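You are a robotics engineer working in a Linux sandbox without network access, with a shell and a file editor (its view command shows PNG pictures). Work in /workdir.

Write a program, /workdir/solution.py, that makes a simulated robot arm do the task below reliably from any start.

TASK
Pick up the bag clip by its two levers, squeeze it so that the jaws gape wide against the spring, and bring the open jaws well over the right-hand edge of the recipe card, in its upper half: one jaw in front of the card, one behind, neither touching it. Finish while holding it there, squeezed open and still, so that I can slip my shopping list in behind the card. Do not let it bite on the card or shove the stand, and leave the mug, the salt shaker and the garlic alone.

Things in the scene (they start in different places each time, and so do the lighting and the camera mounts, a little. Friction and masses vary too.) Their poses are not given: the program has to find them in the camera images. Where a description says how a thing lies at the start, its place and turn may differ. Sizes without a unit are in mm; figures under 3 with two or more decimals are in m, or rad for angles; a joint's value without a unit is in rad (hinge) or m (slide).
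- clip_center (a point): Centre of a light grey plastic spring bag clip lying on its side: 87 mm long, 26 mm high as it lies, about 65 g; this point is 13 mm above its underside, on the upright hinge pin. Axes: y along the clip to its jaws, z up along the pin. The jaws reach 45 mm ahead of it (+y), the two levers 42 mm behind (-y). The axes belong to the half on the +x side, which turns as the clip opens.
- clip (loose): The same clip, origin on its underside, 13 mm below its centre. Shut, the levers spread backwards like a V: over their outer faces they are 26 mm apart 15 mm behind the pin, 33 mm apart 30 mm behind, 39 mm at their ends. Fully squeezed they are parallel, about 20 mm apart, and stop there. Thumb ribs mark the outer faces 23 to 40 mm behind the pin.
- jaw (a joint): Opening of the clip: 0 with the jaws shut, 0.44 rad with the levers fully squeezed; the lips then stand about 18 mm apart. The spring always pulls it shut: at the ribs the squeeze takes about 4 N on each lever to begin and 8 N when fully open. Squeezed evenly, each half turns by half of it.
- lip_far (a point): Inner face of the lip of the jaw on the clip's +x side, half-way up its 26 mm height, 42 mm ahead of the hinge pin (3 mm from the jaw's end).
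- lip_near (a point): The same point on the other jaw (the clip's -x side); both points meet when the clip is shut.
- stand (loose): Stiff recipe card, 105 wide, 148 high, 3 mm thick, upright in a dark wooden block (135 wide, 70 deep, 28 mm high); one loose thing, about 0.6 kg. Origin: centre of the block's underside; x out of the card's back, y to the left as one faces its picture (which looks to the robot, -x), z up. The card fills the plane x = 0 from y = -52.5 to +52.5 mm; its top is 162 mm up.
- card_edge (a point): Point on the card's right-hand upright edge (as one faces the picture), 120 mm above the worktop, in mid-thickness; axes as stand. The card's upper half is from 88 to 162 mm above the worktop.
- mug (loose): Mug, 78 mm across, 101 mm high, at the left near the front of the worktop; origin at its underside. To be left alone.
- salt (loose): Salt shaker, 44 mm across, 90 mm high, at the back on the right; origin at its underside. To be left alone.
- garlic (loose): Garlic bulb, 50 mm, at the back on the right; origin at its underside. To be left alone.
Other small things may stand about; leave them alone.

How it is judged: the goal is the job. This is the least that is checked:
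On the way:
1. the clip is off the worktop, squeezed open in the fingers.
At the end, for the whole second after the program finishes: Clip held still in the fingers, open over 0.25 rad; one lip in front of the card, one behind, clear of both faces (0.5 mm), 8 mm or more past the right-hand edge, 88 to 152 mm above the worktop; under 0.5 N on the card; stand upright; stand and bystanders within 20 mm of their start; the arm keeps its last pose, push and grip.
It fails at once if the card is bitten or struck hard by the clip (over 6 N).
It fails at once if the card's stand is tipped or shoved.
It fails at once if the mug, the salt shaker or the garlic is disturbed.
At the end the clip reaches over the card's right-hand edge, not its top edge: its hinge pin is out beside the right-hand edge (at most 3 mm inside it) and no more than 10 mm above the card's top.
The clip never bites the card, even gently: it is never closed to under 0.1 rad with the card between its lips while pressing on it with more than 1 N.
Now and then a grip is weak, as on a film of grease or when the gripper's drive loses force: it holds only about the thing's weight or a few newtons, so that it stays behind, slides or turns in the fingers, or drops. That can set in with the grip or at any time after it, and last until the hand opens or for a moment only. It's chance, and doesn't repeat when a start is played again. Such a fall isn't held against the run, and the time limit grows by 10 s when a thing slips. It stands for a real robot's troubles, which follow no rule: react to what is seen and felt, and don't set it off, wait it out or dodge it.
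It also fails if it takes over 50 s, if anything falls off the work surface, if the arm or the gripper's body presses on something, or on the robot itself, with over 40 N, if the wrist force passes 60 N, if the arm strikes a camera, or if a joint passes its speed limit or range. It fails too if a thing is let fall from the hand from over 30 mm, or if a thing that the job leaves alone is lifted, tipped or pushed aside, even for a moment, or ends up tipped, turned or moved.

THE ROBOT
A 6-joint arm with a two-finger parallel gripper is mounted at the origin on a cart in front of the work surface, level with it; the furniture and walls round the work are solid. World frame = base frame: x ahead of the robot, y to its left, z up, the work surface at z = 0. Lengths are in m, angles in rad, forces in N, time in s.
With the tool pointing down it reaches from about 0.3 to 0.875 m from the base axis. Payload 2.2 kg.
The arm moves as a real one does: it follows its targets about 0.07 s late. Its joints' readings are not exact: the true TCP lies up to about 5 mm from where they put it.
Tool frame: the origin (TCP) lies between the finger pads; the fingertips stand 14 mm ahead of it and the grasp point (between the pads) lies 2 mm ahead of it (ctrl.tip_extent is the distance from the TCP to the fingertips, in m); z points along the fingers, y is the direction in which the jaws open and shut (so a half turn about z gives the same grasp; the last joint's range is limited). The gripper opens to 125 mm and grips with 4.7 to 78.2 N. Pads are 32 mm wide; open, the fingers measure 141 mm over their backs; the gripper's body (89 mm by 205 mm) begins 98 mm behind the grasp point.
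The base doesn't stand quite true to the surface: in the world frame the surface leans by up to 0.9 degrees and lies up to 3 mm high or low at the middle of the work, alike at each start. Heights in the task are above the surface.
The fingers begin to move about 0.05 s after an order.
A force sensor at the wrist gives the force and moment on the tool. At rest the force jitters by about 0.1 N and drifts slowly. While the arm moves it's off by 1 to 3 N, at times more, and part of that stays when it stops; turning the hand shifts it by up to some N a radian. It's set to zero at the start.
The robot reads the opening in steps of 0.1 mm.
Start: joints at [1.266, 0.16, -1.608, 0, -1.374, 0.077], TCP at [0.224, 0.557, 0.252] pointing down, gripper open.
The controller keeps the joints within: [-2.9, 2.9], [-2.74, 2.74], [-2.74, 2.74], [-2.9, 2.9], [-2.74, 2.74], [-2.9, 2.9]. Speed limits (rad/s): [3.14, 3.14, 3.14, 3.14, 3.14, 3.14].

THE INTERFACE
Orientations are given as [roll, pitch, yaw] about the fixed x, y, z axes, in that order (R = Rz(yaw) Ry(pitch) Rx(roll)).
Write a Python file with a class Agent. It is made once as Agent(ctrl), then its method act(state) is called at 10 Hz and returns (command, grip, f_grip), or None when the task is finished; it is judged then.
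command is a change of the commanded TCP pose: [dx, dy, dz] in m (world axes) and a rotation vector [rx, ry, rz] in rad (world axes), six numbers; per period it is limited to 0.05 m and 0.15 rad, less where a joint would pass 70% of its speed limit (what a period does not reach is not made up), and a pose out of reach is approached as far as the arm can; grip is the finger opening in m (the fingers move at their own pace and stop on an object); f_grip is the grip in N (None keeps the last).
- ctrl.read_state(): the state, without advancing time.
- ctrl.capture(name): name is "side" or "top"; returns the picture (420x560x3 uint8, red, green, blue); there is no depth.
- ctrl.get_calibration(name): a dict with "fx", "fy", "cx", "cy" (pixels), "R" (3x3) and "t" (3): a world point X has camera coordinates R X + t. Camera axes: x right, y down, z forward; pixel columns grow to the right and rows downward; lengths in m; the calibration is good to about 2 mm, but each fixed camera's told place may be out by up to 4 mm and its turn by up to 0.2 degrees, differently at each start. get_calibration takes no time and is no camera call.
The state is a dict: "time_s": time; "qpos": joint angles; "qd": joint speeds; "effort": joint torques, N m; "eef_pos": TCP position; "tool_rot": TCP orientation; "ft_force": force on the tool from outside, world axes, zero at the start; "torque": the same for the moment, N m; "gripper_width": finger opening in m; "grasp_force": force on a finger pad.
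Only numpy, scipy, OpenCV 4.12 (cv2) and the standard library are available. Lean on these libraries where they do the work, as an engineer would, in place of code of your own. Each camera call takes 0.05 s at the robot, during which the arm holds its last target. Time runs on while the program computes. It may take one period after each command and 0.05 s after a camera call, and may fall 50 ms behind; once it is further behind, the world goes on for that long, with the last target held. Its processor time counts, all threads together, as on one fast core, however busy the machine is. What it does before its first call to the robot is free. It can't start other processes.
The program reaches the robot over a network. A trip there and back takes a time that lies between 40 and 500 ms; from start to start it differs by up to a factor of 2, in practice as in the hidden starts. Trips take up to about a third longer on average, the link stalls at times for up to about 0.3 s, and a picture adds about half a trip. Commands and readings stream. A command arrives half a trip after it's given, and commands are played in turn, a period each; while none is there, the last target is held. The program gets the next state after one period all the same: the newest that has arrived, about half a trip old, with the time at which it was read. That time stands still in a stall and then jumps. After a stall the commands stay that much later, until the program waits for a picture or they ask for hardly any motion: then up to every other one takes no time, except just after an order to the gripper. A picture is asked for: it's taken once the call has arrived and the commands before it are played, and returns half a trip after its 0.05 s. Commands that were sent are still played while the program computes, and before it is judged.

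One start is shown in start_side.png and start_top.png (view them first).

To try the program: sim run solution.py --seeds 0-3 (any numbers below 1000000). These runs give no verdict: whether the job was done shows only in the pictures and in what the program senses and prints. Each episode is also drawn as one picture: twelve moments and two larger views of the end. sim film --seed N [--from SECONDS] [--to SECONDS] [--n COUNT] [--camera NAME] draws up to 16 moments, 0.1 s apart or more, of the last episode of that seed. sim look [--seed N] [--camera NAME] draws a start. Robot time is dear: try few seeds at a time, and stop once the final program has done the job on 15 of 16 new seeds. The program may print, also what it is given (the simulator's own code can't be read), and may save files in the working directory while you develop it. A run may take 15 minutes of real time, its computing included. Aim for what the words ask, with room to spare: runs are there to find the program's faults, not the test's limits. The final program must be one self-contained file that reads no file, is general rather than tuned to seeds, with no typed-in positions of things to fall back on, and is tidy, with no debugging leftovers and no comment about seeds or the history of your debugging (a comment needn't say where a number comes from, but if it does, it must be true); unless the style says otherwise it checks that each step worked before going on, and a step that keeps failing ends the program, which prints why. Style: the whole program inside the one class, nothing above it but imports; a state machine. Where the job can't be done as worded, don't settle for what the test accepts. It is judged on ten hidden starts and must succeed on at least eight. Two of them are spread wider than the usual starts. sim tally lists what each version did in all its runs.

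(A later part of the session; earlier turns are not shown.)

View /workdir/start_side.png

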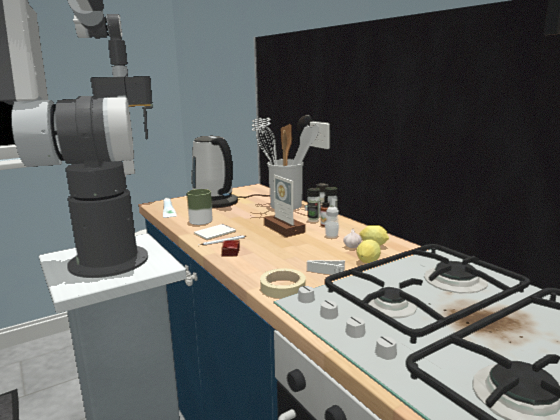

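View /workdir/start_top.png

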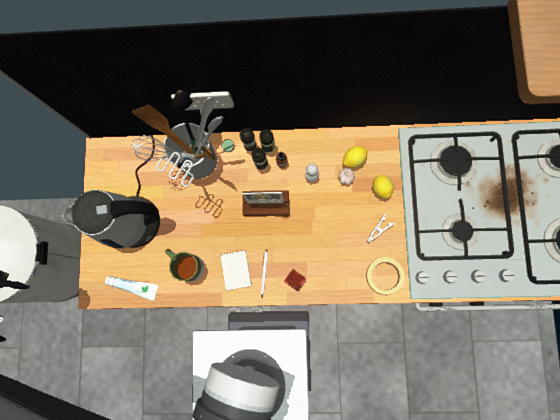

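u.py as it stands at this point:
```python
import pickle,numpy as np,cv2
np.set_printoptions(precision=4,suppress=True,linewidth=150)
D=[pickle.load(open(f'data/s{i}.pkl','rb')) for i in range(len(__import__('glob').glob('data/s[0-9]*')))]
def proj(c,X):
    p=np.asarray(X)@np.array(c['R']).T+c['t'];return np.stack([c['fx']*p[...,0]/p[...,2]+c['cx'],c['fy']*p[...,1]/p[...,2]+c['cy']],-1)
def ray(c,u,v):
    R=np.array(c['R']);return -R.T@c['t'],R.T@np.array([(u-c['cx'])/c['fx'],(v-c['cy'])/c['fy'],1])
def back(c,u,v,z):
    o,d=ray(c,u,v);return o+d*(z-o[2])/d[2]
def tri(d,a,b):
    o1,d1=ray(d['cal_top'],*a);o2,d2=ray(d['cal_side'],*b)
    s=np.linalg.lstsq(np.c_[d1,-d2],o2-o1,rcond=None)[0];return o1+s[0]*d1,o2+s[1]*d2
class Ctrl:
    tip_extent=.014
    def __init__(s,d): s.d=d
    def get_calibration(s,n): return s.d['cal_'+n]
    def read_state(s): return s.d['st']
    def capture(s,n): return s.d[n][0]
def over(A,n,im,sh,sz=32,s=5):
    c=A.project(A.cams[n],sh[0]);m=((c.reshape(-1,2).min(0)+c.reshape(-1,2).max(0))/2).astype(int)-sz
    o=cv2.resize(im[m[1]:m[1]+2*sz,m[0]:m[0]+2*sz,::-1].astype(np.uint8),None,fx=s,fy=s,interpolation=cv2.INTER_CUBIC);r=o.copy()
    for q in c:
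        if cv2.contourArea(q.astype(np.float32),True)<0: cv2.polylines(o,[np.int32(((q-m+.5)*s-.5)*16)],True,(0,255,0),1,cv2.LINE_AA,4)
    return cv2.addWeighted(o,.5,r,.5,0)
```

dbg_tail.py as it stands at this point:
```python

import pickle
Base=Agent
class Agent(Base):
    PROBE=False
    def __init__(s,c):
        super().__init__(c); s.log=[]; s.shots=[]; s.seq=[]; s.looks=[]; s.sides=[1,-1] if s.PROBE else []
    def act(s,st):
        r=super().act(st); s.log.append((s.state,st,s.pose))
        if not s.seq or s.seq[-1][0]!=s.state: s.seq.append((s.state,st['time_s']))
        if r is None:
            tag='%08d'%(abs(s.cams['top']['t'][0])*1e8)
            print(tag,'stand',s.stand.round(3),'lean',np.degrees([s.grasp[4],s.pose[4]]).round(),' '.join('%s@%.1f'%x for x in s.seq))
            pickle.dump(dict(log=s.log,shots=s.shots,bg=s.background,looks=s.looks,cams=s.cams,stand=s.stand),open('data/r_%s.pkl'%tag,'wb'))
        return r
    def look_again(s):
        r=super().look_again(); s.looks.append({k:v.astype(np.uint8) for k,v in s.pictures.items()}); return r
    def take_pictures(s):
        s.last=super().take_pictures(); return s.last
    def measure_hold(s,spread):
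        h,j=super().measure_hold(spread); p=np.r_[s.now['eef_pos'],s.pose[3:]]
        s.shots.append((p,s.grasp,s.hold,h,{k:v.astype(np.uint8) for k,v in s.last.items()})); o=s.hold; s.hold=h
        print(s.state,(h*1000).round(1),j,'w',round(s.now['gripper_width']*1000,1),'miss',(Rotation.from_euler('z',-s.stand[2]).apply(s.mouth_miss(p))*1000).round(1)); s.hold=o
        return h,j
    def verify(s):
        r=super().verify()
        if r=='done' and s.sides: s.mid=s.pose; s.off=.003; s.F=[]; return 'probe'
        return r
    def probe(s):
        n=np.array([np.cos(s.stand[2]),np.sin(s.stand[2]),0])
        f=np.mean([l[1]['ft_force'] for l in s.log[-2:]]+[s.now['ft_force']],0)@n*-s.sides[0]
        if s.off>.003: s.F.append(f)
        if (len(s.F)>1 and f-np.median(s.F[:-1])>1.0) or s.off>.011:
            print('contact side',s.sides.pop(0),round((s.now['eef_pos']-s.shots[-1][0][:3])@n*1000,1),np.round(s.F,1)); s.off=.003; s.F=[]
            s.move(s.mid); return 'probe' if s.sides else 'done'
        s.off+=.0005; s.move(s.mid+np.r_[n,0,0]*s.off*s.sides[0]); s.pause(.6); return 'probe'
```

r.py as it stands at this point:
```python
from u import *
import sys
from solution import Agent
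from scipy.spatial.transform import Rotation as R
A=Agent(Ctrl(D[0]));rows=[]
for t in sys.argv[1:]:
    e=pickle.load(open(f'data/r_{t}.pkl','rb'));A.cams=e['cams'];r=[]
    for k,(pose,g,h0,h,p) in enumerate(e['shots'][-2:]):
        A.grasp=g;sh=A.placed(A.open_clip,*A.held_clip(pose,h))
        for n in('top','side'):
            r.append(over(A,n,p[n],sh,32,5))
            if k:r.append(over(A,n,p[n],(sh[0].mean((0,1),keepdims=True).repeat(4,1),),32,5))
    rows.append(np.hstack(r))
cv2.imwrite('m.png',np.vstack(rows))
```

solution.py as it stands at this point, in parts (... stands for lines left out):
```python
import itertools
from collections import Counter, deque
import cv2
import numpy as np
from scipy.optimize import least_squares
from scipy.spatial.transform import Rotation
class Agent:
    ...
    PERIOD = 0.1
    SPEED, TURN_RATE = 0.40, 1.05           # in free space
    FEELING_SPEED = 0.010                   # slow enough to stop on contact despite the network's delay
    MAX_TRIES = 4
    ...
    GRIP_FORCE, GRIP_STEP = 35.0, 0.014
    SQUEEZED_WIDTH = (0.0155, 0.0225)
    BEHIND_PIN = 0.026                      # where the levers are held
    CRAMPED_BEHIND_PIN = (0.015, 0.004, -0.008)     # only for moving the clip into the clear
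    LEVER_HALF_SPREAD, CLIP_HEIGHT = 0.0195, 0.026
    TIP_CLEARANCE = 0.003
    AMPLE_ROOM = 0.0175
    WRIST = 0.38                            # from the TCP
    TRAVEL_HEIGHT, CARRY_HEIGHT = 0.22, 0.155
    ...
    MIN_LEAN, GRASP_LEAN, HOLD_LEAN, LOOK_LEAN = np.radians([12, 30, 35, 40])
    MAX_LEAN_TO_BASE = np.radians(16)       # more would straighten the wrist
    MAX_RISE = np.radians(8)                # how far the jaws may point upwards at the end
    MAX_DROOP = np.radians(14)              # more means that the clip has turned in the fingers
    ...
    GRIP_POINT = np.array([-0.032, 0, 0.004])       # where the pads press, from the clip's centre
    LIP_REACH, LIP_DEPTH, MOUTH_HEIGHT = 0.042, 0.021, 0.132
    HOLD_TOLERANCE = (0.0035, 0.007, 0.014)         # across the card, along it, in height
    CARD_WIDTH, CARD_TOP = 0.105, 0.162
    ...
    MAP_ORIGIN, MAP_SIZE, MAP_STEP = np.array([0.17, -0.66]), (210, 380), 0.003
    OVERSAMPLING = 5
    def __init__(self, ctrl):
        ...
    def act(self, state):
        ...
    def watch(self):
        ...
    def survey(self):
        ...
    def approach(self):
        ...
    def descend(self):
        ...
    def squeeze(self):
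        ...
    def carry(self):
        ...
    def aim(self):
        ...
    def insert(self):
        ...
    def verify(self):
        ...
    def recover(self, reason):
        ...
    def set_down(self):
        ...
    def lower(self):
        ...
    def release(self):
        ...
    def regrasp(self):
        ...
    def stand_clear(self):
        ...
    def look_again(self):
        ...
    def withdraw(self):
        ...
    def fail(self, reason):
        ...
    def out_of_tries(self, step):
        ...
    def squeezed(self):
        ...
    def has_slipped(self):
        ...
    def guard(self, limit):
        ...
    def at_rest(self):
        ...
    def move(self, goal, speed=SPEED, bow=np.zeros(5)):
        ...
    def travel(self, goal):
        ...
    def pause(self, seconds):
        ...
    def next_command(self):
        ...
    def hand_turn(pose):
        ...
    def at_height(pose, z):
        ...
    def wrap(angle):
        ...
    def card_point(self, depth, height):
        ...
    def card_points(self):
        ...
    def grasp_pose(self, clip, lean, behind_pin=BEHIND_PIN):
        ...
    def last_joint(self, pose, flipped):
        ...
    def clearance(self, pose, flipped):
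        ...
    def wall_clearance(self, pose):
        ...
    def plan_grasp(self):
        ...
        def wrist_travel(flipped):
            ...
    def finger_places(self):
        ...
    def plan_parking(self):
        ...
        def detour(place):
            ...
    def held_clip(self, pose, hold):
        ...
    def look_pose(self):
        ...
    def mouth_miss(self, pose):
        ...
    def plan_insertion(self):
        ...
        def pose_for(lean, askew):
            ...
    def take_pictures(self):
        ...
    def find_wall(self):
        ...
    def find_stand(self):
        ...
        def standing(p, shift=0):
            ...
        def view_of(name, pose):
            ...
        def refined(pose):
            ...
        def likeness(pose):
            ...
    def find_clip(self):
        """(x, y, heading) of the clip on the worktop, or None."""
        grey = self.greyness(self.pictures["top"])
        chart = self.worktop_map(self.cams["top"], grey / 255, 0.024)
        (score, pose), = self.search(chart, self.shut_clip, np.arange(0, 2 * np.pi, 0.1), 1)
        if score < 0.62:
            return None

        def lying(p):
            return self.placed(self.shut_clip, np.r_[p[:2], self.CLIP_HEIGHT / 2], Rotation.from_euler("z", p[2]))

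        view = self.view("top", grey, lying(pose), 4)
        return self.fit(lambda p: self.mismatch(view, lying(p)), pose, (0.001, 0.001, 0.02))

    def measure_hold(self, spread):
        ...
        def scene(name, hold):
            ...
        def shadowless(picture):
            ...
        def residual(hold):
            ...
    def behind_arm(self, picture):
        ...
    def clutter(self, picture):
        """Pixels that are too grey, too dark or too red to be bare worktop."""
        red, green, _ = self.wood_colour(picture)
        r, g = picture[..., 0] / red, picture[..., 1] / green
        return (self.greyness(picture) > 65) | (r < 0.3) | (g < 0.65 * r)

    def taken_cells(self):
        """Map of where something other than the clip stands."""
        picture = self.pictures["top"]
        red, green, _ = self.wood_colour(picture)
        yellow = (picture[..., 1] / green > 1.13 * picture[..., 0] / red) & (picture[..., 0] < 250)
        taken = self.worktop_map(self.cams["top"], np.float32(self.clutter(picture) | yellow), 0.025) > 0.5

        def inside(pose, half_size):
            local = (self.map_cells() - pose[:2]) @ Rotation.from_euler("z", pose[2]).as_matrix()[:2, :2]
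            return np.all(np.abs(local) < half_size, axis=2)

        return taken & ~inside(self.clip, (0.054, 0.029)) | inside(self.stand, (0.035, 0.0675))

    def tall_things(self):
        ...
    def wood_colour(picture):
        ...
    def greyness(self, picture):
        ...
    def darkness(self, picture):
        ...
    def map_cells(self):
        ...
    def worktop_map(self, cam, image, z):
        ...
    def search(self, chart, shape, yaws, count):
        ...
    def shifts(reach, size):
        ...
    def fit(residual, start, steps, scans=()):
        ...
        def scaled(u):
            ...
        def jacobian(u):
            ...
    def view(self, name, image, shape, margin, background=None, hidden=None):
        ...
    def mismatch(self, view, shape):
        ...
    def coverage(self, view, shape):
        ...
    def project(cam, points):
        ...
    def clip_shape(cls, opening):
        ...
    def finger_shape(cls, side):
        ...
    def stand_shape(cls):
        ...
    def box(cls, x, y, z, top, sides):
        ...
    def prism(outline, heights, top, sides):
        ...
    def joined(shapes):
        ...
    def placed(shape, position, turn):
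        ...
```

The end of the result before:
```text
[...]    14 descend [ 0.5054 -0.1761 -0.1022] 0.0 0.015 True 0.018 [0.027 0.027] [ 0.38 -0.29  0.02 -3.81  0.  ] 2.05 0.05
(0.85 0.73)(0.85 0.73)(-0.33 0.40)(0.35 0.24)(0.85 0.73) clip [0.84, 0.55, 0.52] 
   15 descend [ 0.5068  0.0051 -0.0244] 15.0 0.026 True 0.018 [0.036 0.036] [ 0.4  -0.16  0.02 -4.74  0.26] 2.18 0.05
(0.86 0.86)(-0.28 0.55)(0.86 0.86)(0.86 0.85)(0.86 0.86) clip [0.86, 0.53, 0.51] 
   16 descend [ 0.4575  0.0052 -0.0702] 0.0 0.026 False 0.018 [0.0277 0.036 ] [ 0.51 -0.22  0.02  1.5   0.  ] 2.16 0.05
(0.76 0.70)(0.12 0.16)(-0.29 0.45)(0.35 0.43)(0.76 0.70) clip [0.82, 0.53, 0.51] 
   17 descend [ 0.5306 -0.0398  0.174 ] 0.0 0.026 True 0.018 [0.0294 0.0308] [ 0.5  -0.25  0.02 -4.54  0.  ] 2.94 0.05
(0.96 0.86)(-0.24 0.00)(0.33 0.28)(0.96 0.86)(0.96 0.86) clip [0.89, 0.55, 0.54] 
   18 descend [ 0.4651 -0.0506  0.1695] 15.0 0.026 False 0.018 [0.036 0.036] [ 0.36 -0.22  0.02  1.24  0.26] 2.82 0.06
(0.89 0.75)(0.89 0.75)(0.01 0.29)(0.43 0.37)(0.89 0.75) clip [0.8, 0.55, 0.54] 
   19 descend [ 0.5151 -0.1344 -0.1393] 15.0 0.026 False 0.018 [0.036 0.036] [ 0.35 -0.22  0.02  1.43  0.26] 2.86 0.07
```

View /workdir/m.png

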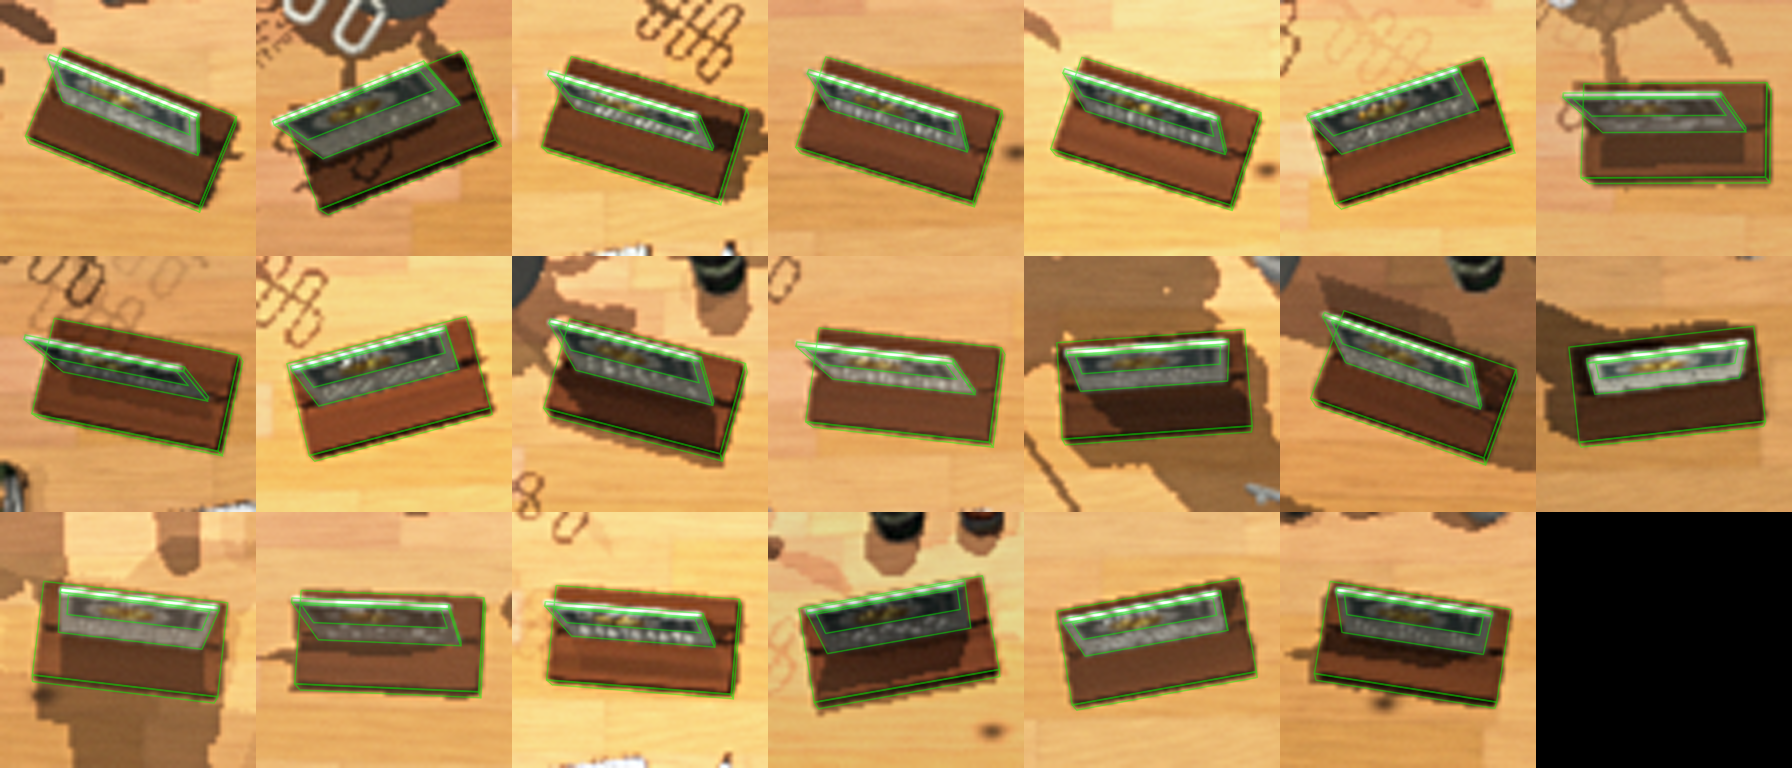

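```bash
cd /workdir; cat > t.py <<'E'
from u import *
from solution import Agent
ims=[]
for i in (4,9,14,16,17,11):
    d=D[i];A=Agent(Ctrl(d));A.survey();A.clip=A.find_clip();p=A.pictures['top'];print(A.wood_colour(p),np.percentile(p[...,0],[90,97,99.5]),A.finger_places())
    m=A.worktop_map(A.cams['top'],d['top'][0],.025)[...,::-1].copy();o=m.copy();m[A.taken_cells()]=(255,0,0);m[A.worktop_map(A.cams['top'],np.float32(A.clutter(p)),.025)>.5]=(0,0,255)
    ims.append(np.vstack([cv2.resize(x.transpose(1,0,2)[::-1,::-1][:,150:],None,fx=2,fy=2) for x in (o,m)]))
cv2.imwrite('m.png',np.vstack([np.hstack(ims[:3]),np.hstack(ims[3:])]))
E
python3 t.py
```

View /workdir/m.png

```text
[247. 215. 136.] [247. 248. 255.] [0.036 0.036]
[243. 193. 119.] [246. 247. 253.] [0.036  0.0315]
[226. 166. 110.] [239. 249. 253.] [0.027 0.027]
[250. 213. 135.] [250. 250. 255.] [0.0277 0.036 ]
[230. 192. 121.] [230. 231. 238.] [0.0294 0.0308]
[240. 185. 118.] [242. 249. 254.] [0.0322 0.036 ]
```

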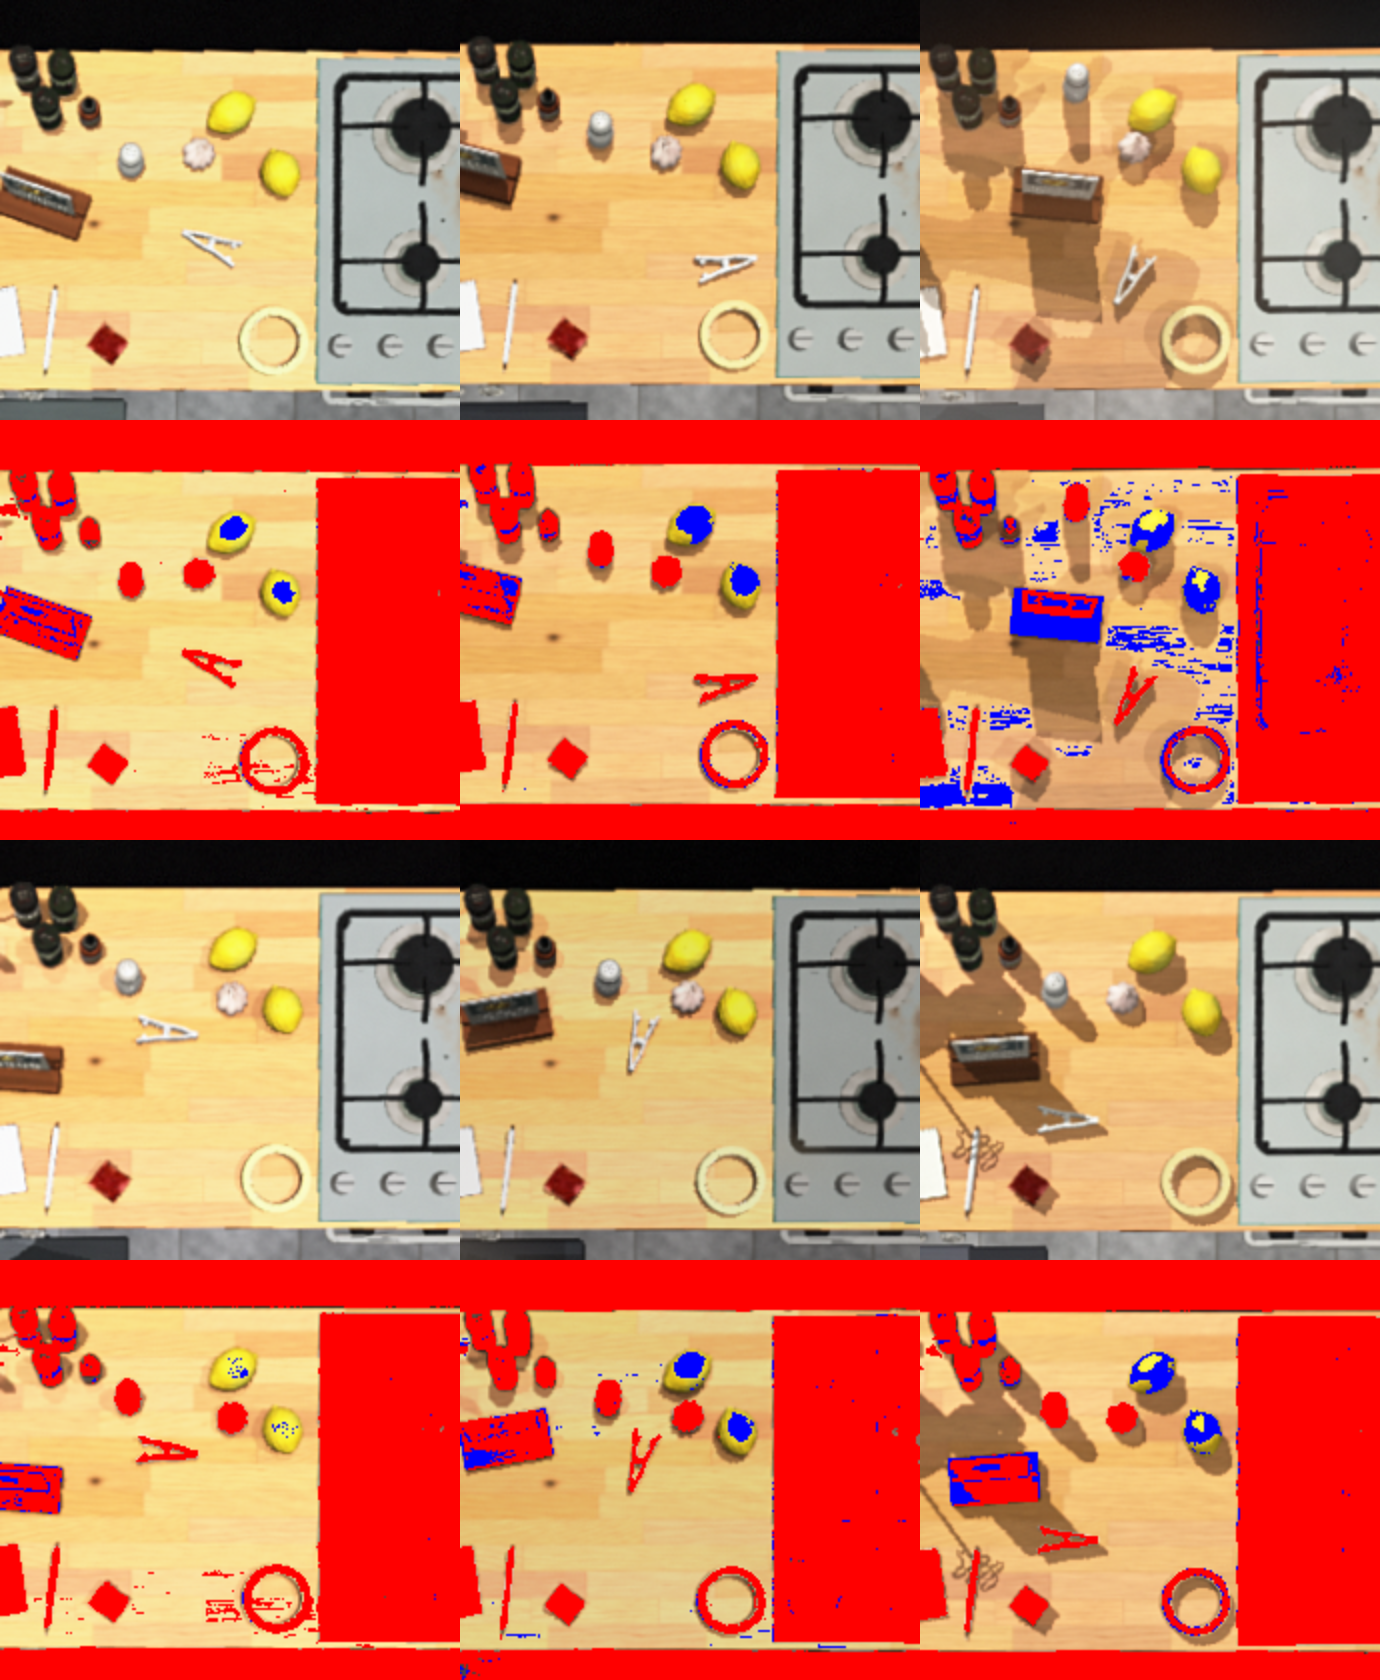

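```bash
cd /workdir; python3 - <<'E'
s=open('solution.py').read()
i=s.index('        red, green, _ = self.wood_colour(picture)\n        yellow');j=s.index('        def inside')
s=s[:i]+'''        r, g, b = np.moveaxis(picture / self.wood_colour(picture), 2, 0)
        yellow = (b < 0.75 * g) & (g > 0.93 * r)
        things = cv2.medianBlur(np.float32(self.clutter(picture) | yellow), 5)
        taken = self.worktop_map(self.cams["top"], things, 0.025) > 0.5

'''+s[j:]
s=s.replace("score < 0.62","score < 0.66")
open('solution.py','w').write(s)
E
python3 t.py; sed -i "s/np.degrees(\[s.grasp\[4\],s.pose\[4\]\])/np.degrees(s.pose[4])/" dbg_tail.py; cat solution.py dbg_tail.py > dbg.py; for s in 20-21 23 25; do sim run dbg.py --seeds $s | grep -v -e drawn -e printed; done
cat > inj_tail.py <<'E'
Dbg=Agent
class Agent(Dbg):
    t0=None; over=False
    def act(s,st):
        r=super().act(st)
        if r is None: return r
        if s.state=='aim' and s.t0 is None: s.t0=st['time_s']
        if s.t0 and s.grip_goal>0: s.over=True
        if s.t0 and not s.over and st['time_s']>s.t0+DELAY: return r[0],r[1],4.7
        return r
E
for p in "4 0.6" "5 2.0"; do set -- $p; cat dbg.py inj_tail.py | sed "s/DELAY/$2/" > exp.py; sim run exp.py --seeds $1; done
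```

View /workdir/m.png

```text
[247. 215. 136.] [247. 248. 255.] [0.036 0.036]
[243. 193. 119.] [246. 247. 253.] [0.036  0.0318]
[226. 166. 110.] [239. 249. 253.] [0.036 0.036]
[250. 213. 135.] [250. 250. 255.] [0.0277 0.036 ]
[230. 192. 121.] [230. 231. 238.] [0.036  0.0323]
[240. 185. 118.] [242. 249. 254.] [0.0322 0.036 ]
seed 20: ran (23.09 s, 1.54 s of it while the program computed)
  peaks (forces smoothed over 0.04 s; joint_speed as a share of its limit): {'wrist_N': 9.46, 'joint_speed': 0.34}
    aim [ -1.1  -3.5   2.3  -5.6  -1.1 -14.5  -0.3] seen w 18.9 miss [ -0.5 -74.1  39. ]
    verify [ -1.2  -2.9   3.7 -10.7  -1.3   7.3 -11.6] seen w 18.9 miss [ 0.5 -6.4 -1.8]
    verify [ -1.3  -3.2   4.2 -11.2  -1.5  23.5 -20.5] seen w 18.9 miss [ 0.3  0.7 -0.9]
    09483698 stand [ 0.475 -0.124  0.092] lean 23.0 descend@0.0 squeeze@5.8 carry@9.1 aim@10.1 insert@15.6 verify@17.6 done@20.9
seed 21: ran (20.75 s, 1.18 s of it while the program computed)
  peaks (forces smoothed over 0.04 s; joint_speed as a share of its limit): {'wrist_N': 2.18, 'joint_speed': 0.31}
    aim [  4.8   6.3   1.9   8.6  -2.6 -26.4 -19.1] seen w 18.5 miss [  6.5 -50.6  44.3]
    verify [  5.6   5.6   3.4   7.9  -2.9 -26.3  -9.6] seen w 18.5 miss [ 0.3 -3.1  1. ]
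    10512794 stand [ 0.507  0.005 -0.024] lean 23.0 descend@0.0 squeeze@4.9 carry@8.2 aim@9.2 insert@14.9 verify@17.0 done@18.5
2 run
seed 23: ran (27.28 s, 1.64 s of it while the program computed)
  peaks (forces smoothed over 0.04 s; joint_speed as a share of its limit): {'wrist_N': 6.11, 'joint_speed': 0.5}
    aim [  2.7  -7.2   1.   10.3  -1.4  -8.8 -19. ] seen w 18.6 miss [  7.  -57.8  25.1]
    verify [  2.8  -7.3   1.3  10.1  -1.5 -14.6 -31.6] seen w 18.6 miss [ 1.1 -1.8  0.1]
    11793097 stand [ 0.539 -0.004 -0.316] lean 35.0 descend@0.0 squeeze@5.2 carry@8.5 lower@9.5 release@14.8 regrasp@16.2 squeeze@16.9 carry@19.1 aim@20.1 insert@22.1 verify@23.6 done@25.1
1 run
seed 25: ran (26.01 s, 1.7 s of it while the program computed)
  peaks (forces smoothed over 0.04 s; joint_speed as a share of its limit): {'wrist_N': 3.04, 'joint_speed': 0.39}
    aim [ -3.1   1.2   2.    1.9  -1.   -2.5 -17. ] seen w 18.4 miss [ -1.5 -59.5  24.7]
    verify [ -2.6   0.2   2.1   1.8  -1.1   3.2 -19. ] seen w 18.4 miss [ 0.6 -2.4 -0.5]
    10863873 stand [ 0.505 -0.176 -0.102] lean 35.0 descend@0.0 squeeze@5.5 carry@8.9 lower@9.9 release@12.9 regrasp@14.3 squeeze@15.0 carry@16.5 aim@17.5 insert@20.6 verify@22.3 done@23.8
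1 run
seed 4: ran (35.97 s, 1.68 s of it while the program computed)
  peaks (forces smoothed over 0.04 s; joint_speed as a share of its limit): {'wrist_N': 8.55, 'joint_speed': 0.45}
  printed:
    Starting over: the grip gave way
    aim [ -4.4  -2.    3.4   5.7  -1.2  11.5 -12.3] seen w 18.4 miss [ -1.6 -59.6  25.7]
    verify [ -4.5  -2.3   4.1   6.2  -0.7   8.8 -19.8] seen w 18.4 miss [ 0.6 -1.7  1.3]
    07854610 stand [ 0.493 -0.034 -0.34 ] lean 35.0 descend@0.0 squeeze@6.4 carry@9.8 aim@10.8 set_down@11.7 lower@12.1 release@13.4 stand_clear@14.8 look_again@15.5 descend@18.8 squeeze@23.4 carry@26.8 aim@27.8 insert@30.0 verify@32.0 done@33.5
seed 4 drawn, picture: /workdir/pics/film_34_4.png
1 run
seed 5: ran (38.52 s, 1.32 s of it while the program computed)
  peaks (forces smoothed over 0.04 s; joint_speed as a share of its limit): {'wrist_N': 5.3, 'joint_speed': 0.38}
  printed:
    Starting over: the grip gave way
    aim [ -1.2  -2.1   2.8   4.4  -0.8  -2.6 -18.8] seen w 18.4 miss [  0.2 -59.8  26.1]
    verify [ -0.6  -2.1   4.    3.7  -1.1   1.9 -19.5] seen w 18.4 miss [ 0.6 -1.5  0.5]
    07676904 stand [0.484 0.056 0.295] lean 35.0 descend@0.0 squeeze@5.1 carry@8.5 aim@9.5 set_down@11.8 lower@12.1 release@16.7 stand_clear@18.1 look_again@18.8 descend@22.0 squeeze@26.1 carry@29.5 aim@30.5 insert@32.8 verify@34.7 done@36.3
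seed 5 drawn, picture: /workdir/pics/film_35_5.png
1 run
```

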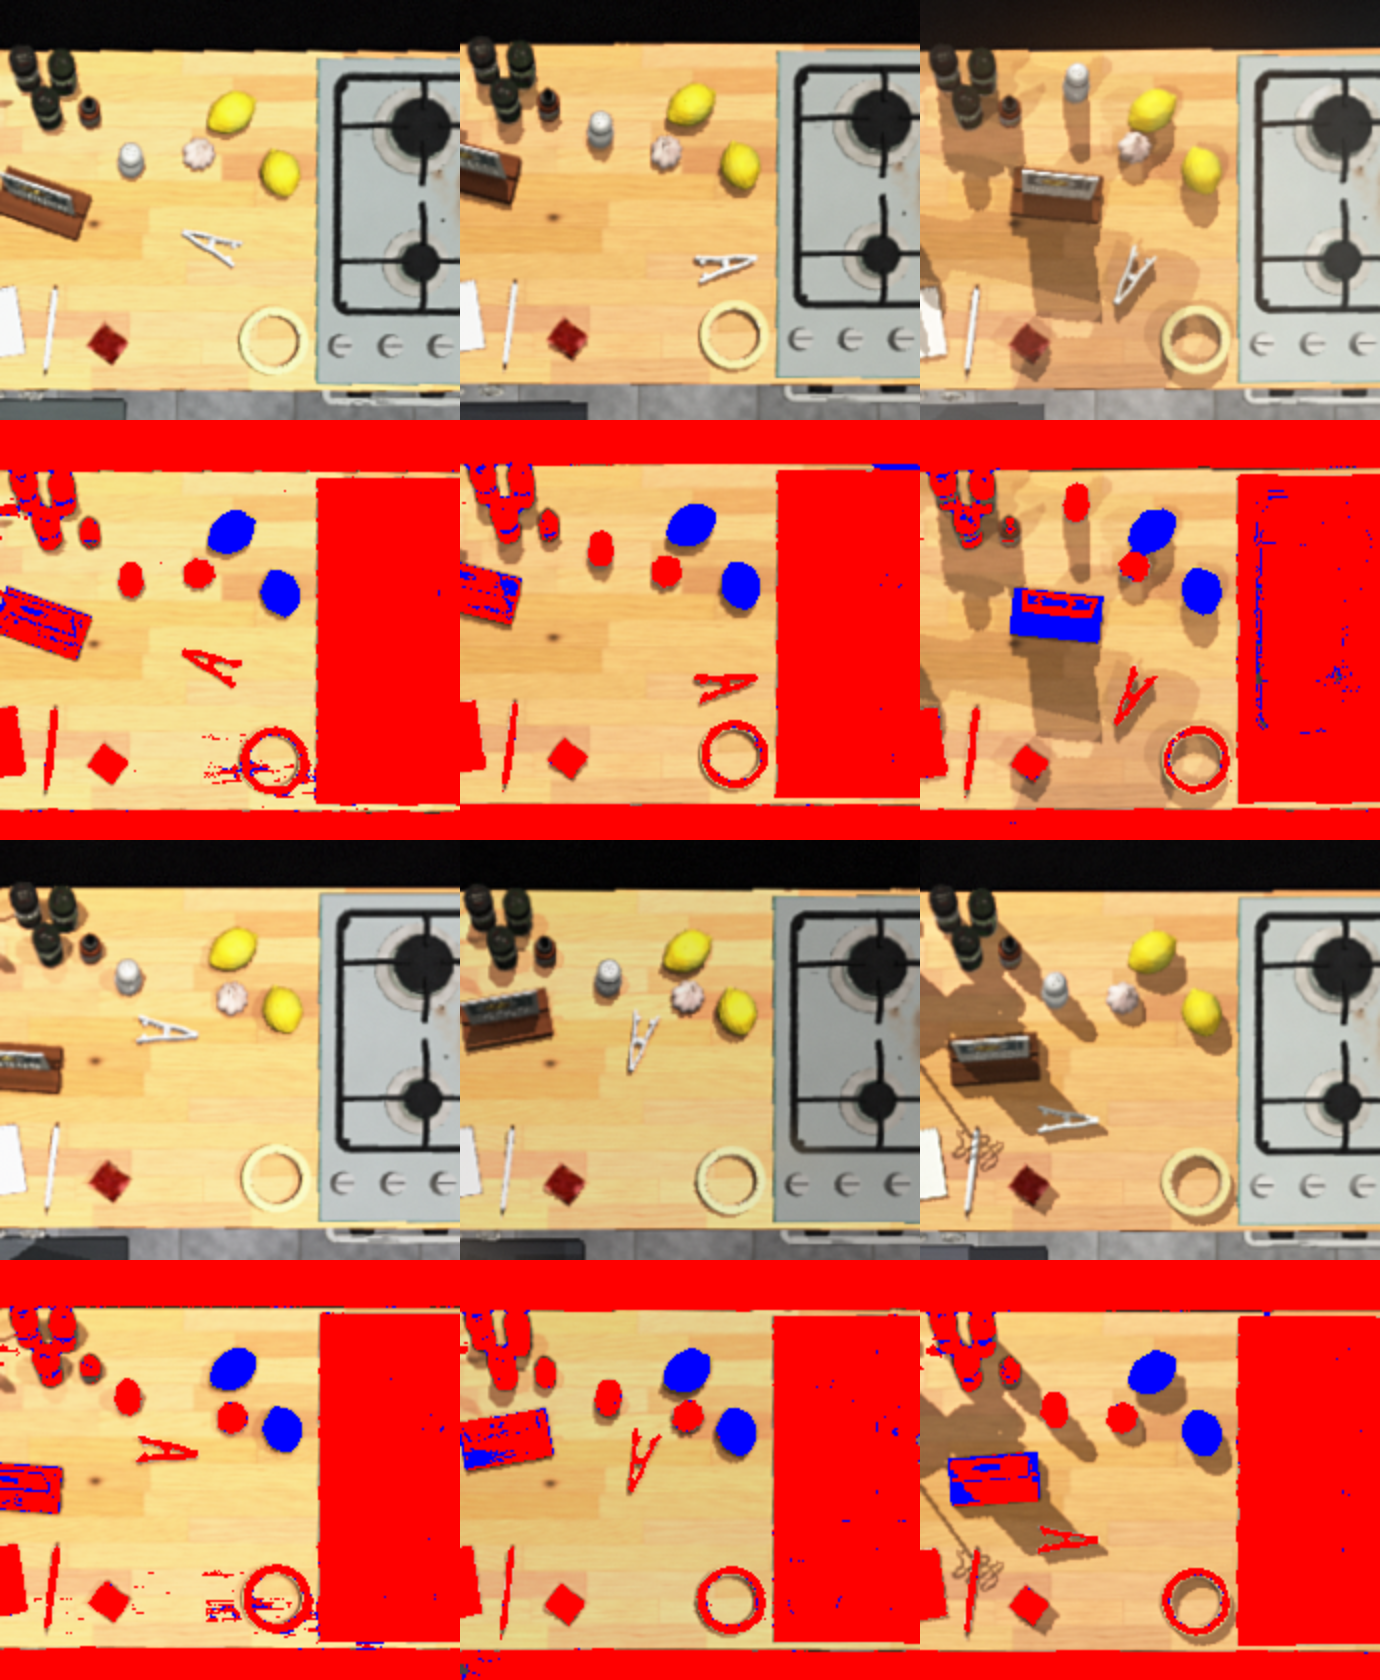

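```bash
cd /workdir; cat > f.py <<'E'
from u import *
import sys
for t in sys.argv[1:]:
    L=pickle.load(open(f'data/r_{t}.pkl','rb'))['log'];F=np.array([np.linalg.norm(l[1]['ft_force']) for l in L]);print(t)
    for i in np.where(np.convolve(F>4.5,np.ones(3),'same'))[0][:22]:
        s,st,p=L[i];print(' ',s,'%.2f'%st['time_s'],st['eef_pos'],st['ft_force'].round(1),round(st['gripper_width']*1000,1),round(st['grasp_force'],1))
E
python3 f.py 09483698 07854610 11793097; sed -i "s/e\['shots'\]\[-2:\]/[e['shots'][0],e['shots'][-1]]/" r.py; python3 r.py 09483698 11793097 10512794 10863873
```

View /workdir/m.png

```text
09483698
  descend 2.39 [0.2554 0.424  0.251 ] [-0.1  1.2  0.7] 71.9 0.0
  descend 2.48 [0.2579 0.4158 0.248 ] [-1.2 11.7 -1.2] 71.9 0.0
  descend 2.59 [0.2678 0.3692 0.2466] [0.2 0.3 1. ] 71.9 0.0
07854610
  descend 4.22 [ 0.3737 -0.0925  0.2281] [ 0.9  3.9 -1.6] 71.9 0.0
  descend 4.32 [ 0.3756 -0.0917  0.2303] [-0.2  7.2 -0.5] 71.9 0.0
  descend 4.42 [ 0.3823 -0.1179  0.2293] [ 1.2 -1.8  0.3] 71.9 0.0
11793097
  regrasp 16.19 [ 0.4615 -0.2027  0.0235] [-2.6 -0.1  2.4] 21.0 34.3
  regrasp 16.30 [ 0.4616 -0.2028  0.0235] [-3.2  0.6  4.9] 21.0 34.4
  regrasp 16.40 [ 0.4616 -0.2028  0.0235] [-3.6  0.3  6. ] 21.0 34.4
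  regrasp 16.50 [ 0.4616 -0.2028  0.0235] [-3.6  0.1  5.1] 21.5 17.0
  regrasp 16.60 [ 0.4616 -0.2024  0.0224] [-2.7 -0.3 -0.3] 27.5 0.0
Traceback (most recent call last):
  File "/workdir/r.py", line 9, in <module>
    A.grasp=g;sh=A.placed(A.open_clip,*A.held_clip(pose,h))
                                       ~~~~~~~~~~~^^^^^^^^
  File "/workdir/solution.py", line 466, in held_clip
    planned = self.grasp_pose((0, 0, 0), self.grasp[4], self.behind_pin)
  File "/workdir/solution.py", line 374, in grasp_pose
    return np.array([x - behind_pin * np.cos(heading), y - behind_pin * np.sin(heading),
                         ~~~~~~~~~~~^~~~~~~~~~~~~~~~~
TypeError: unsupported operand type(s) for *: 'NoneType' and 'float'
```

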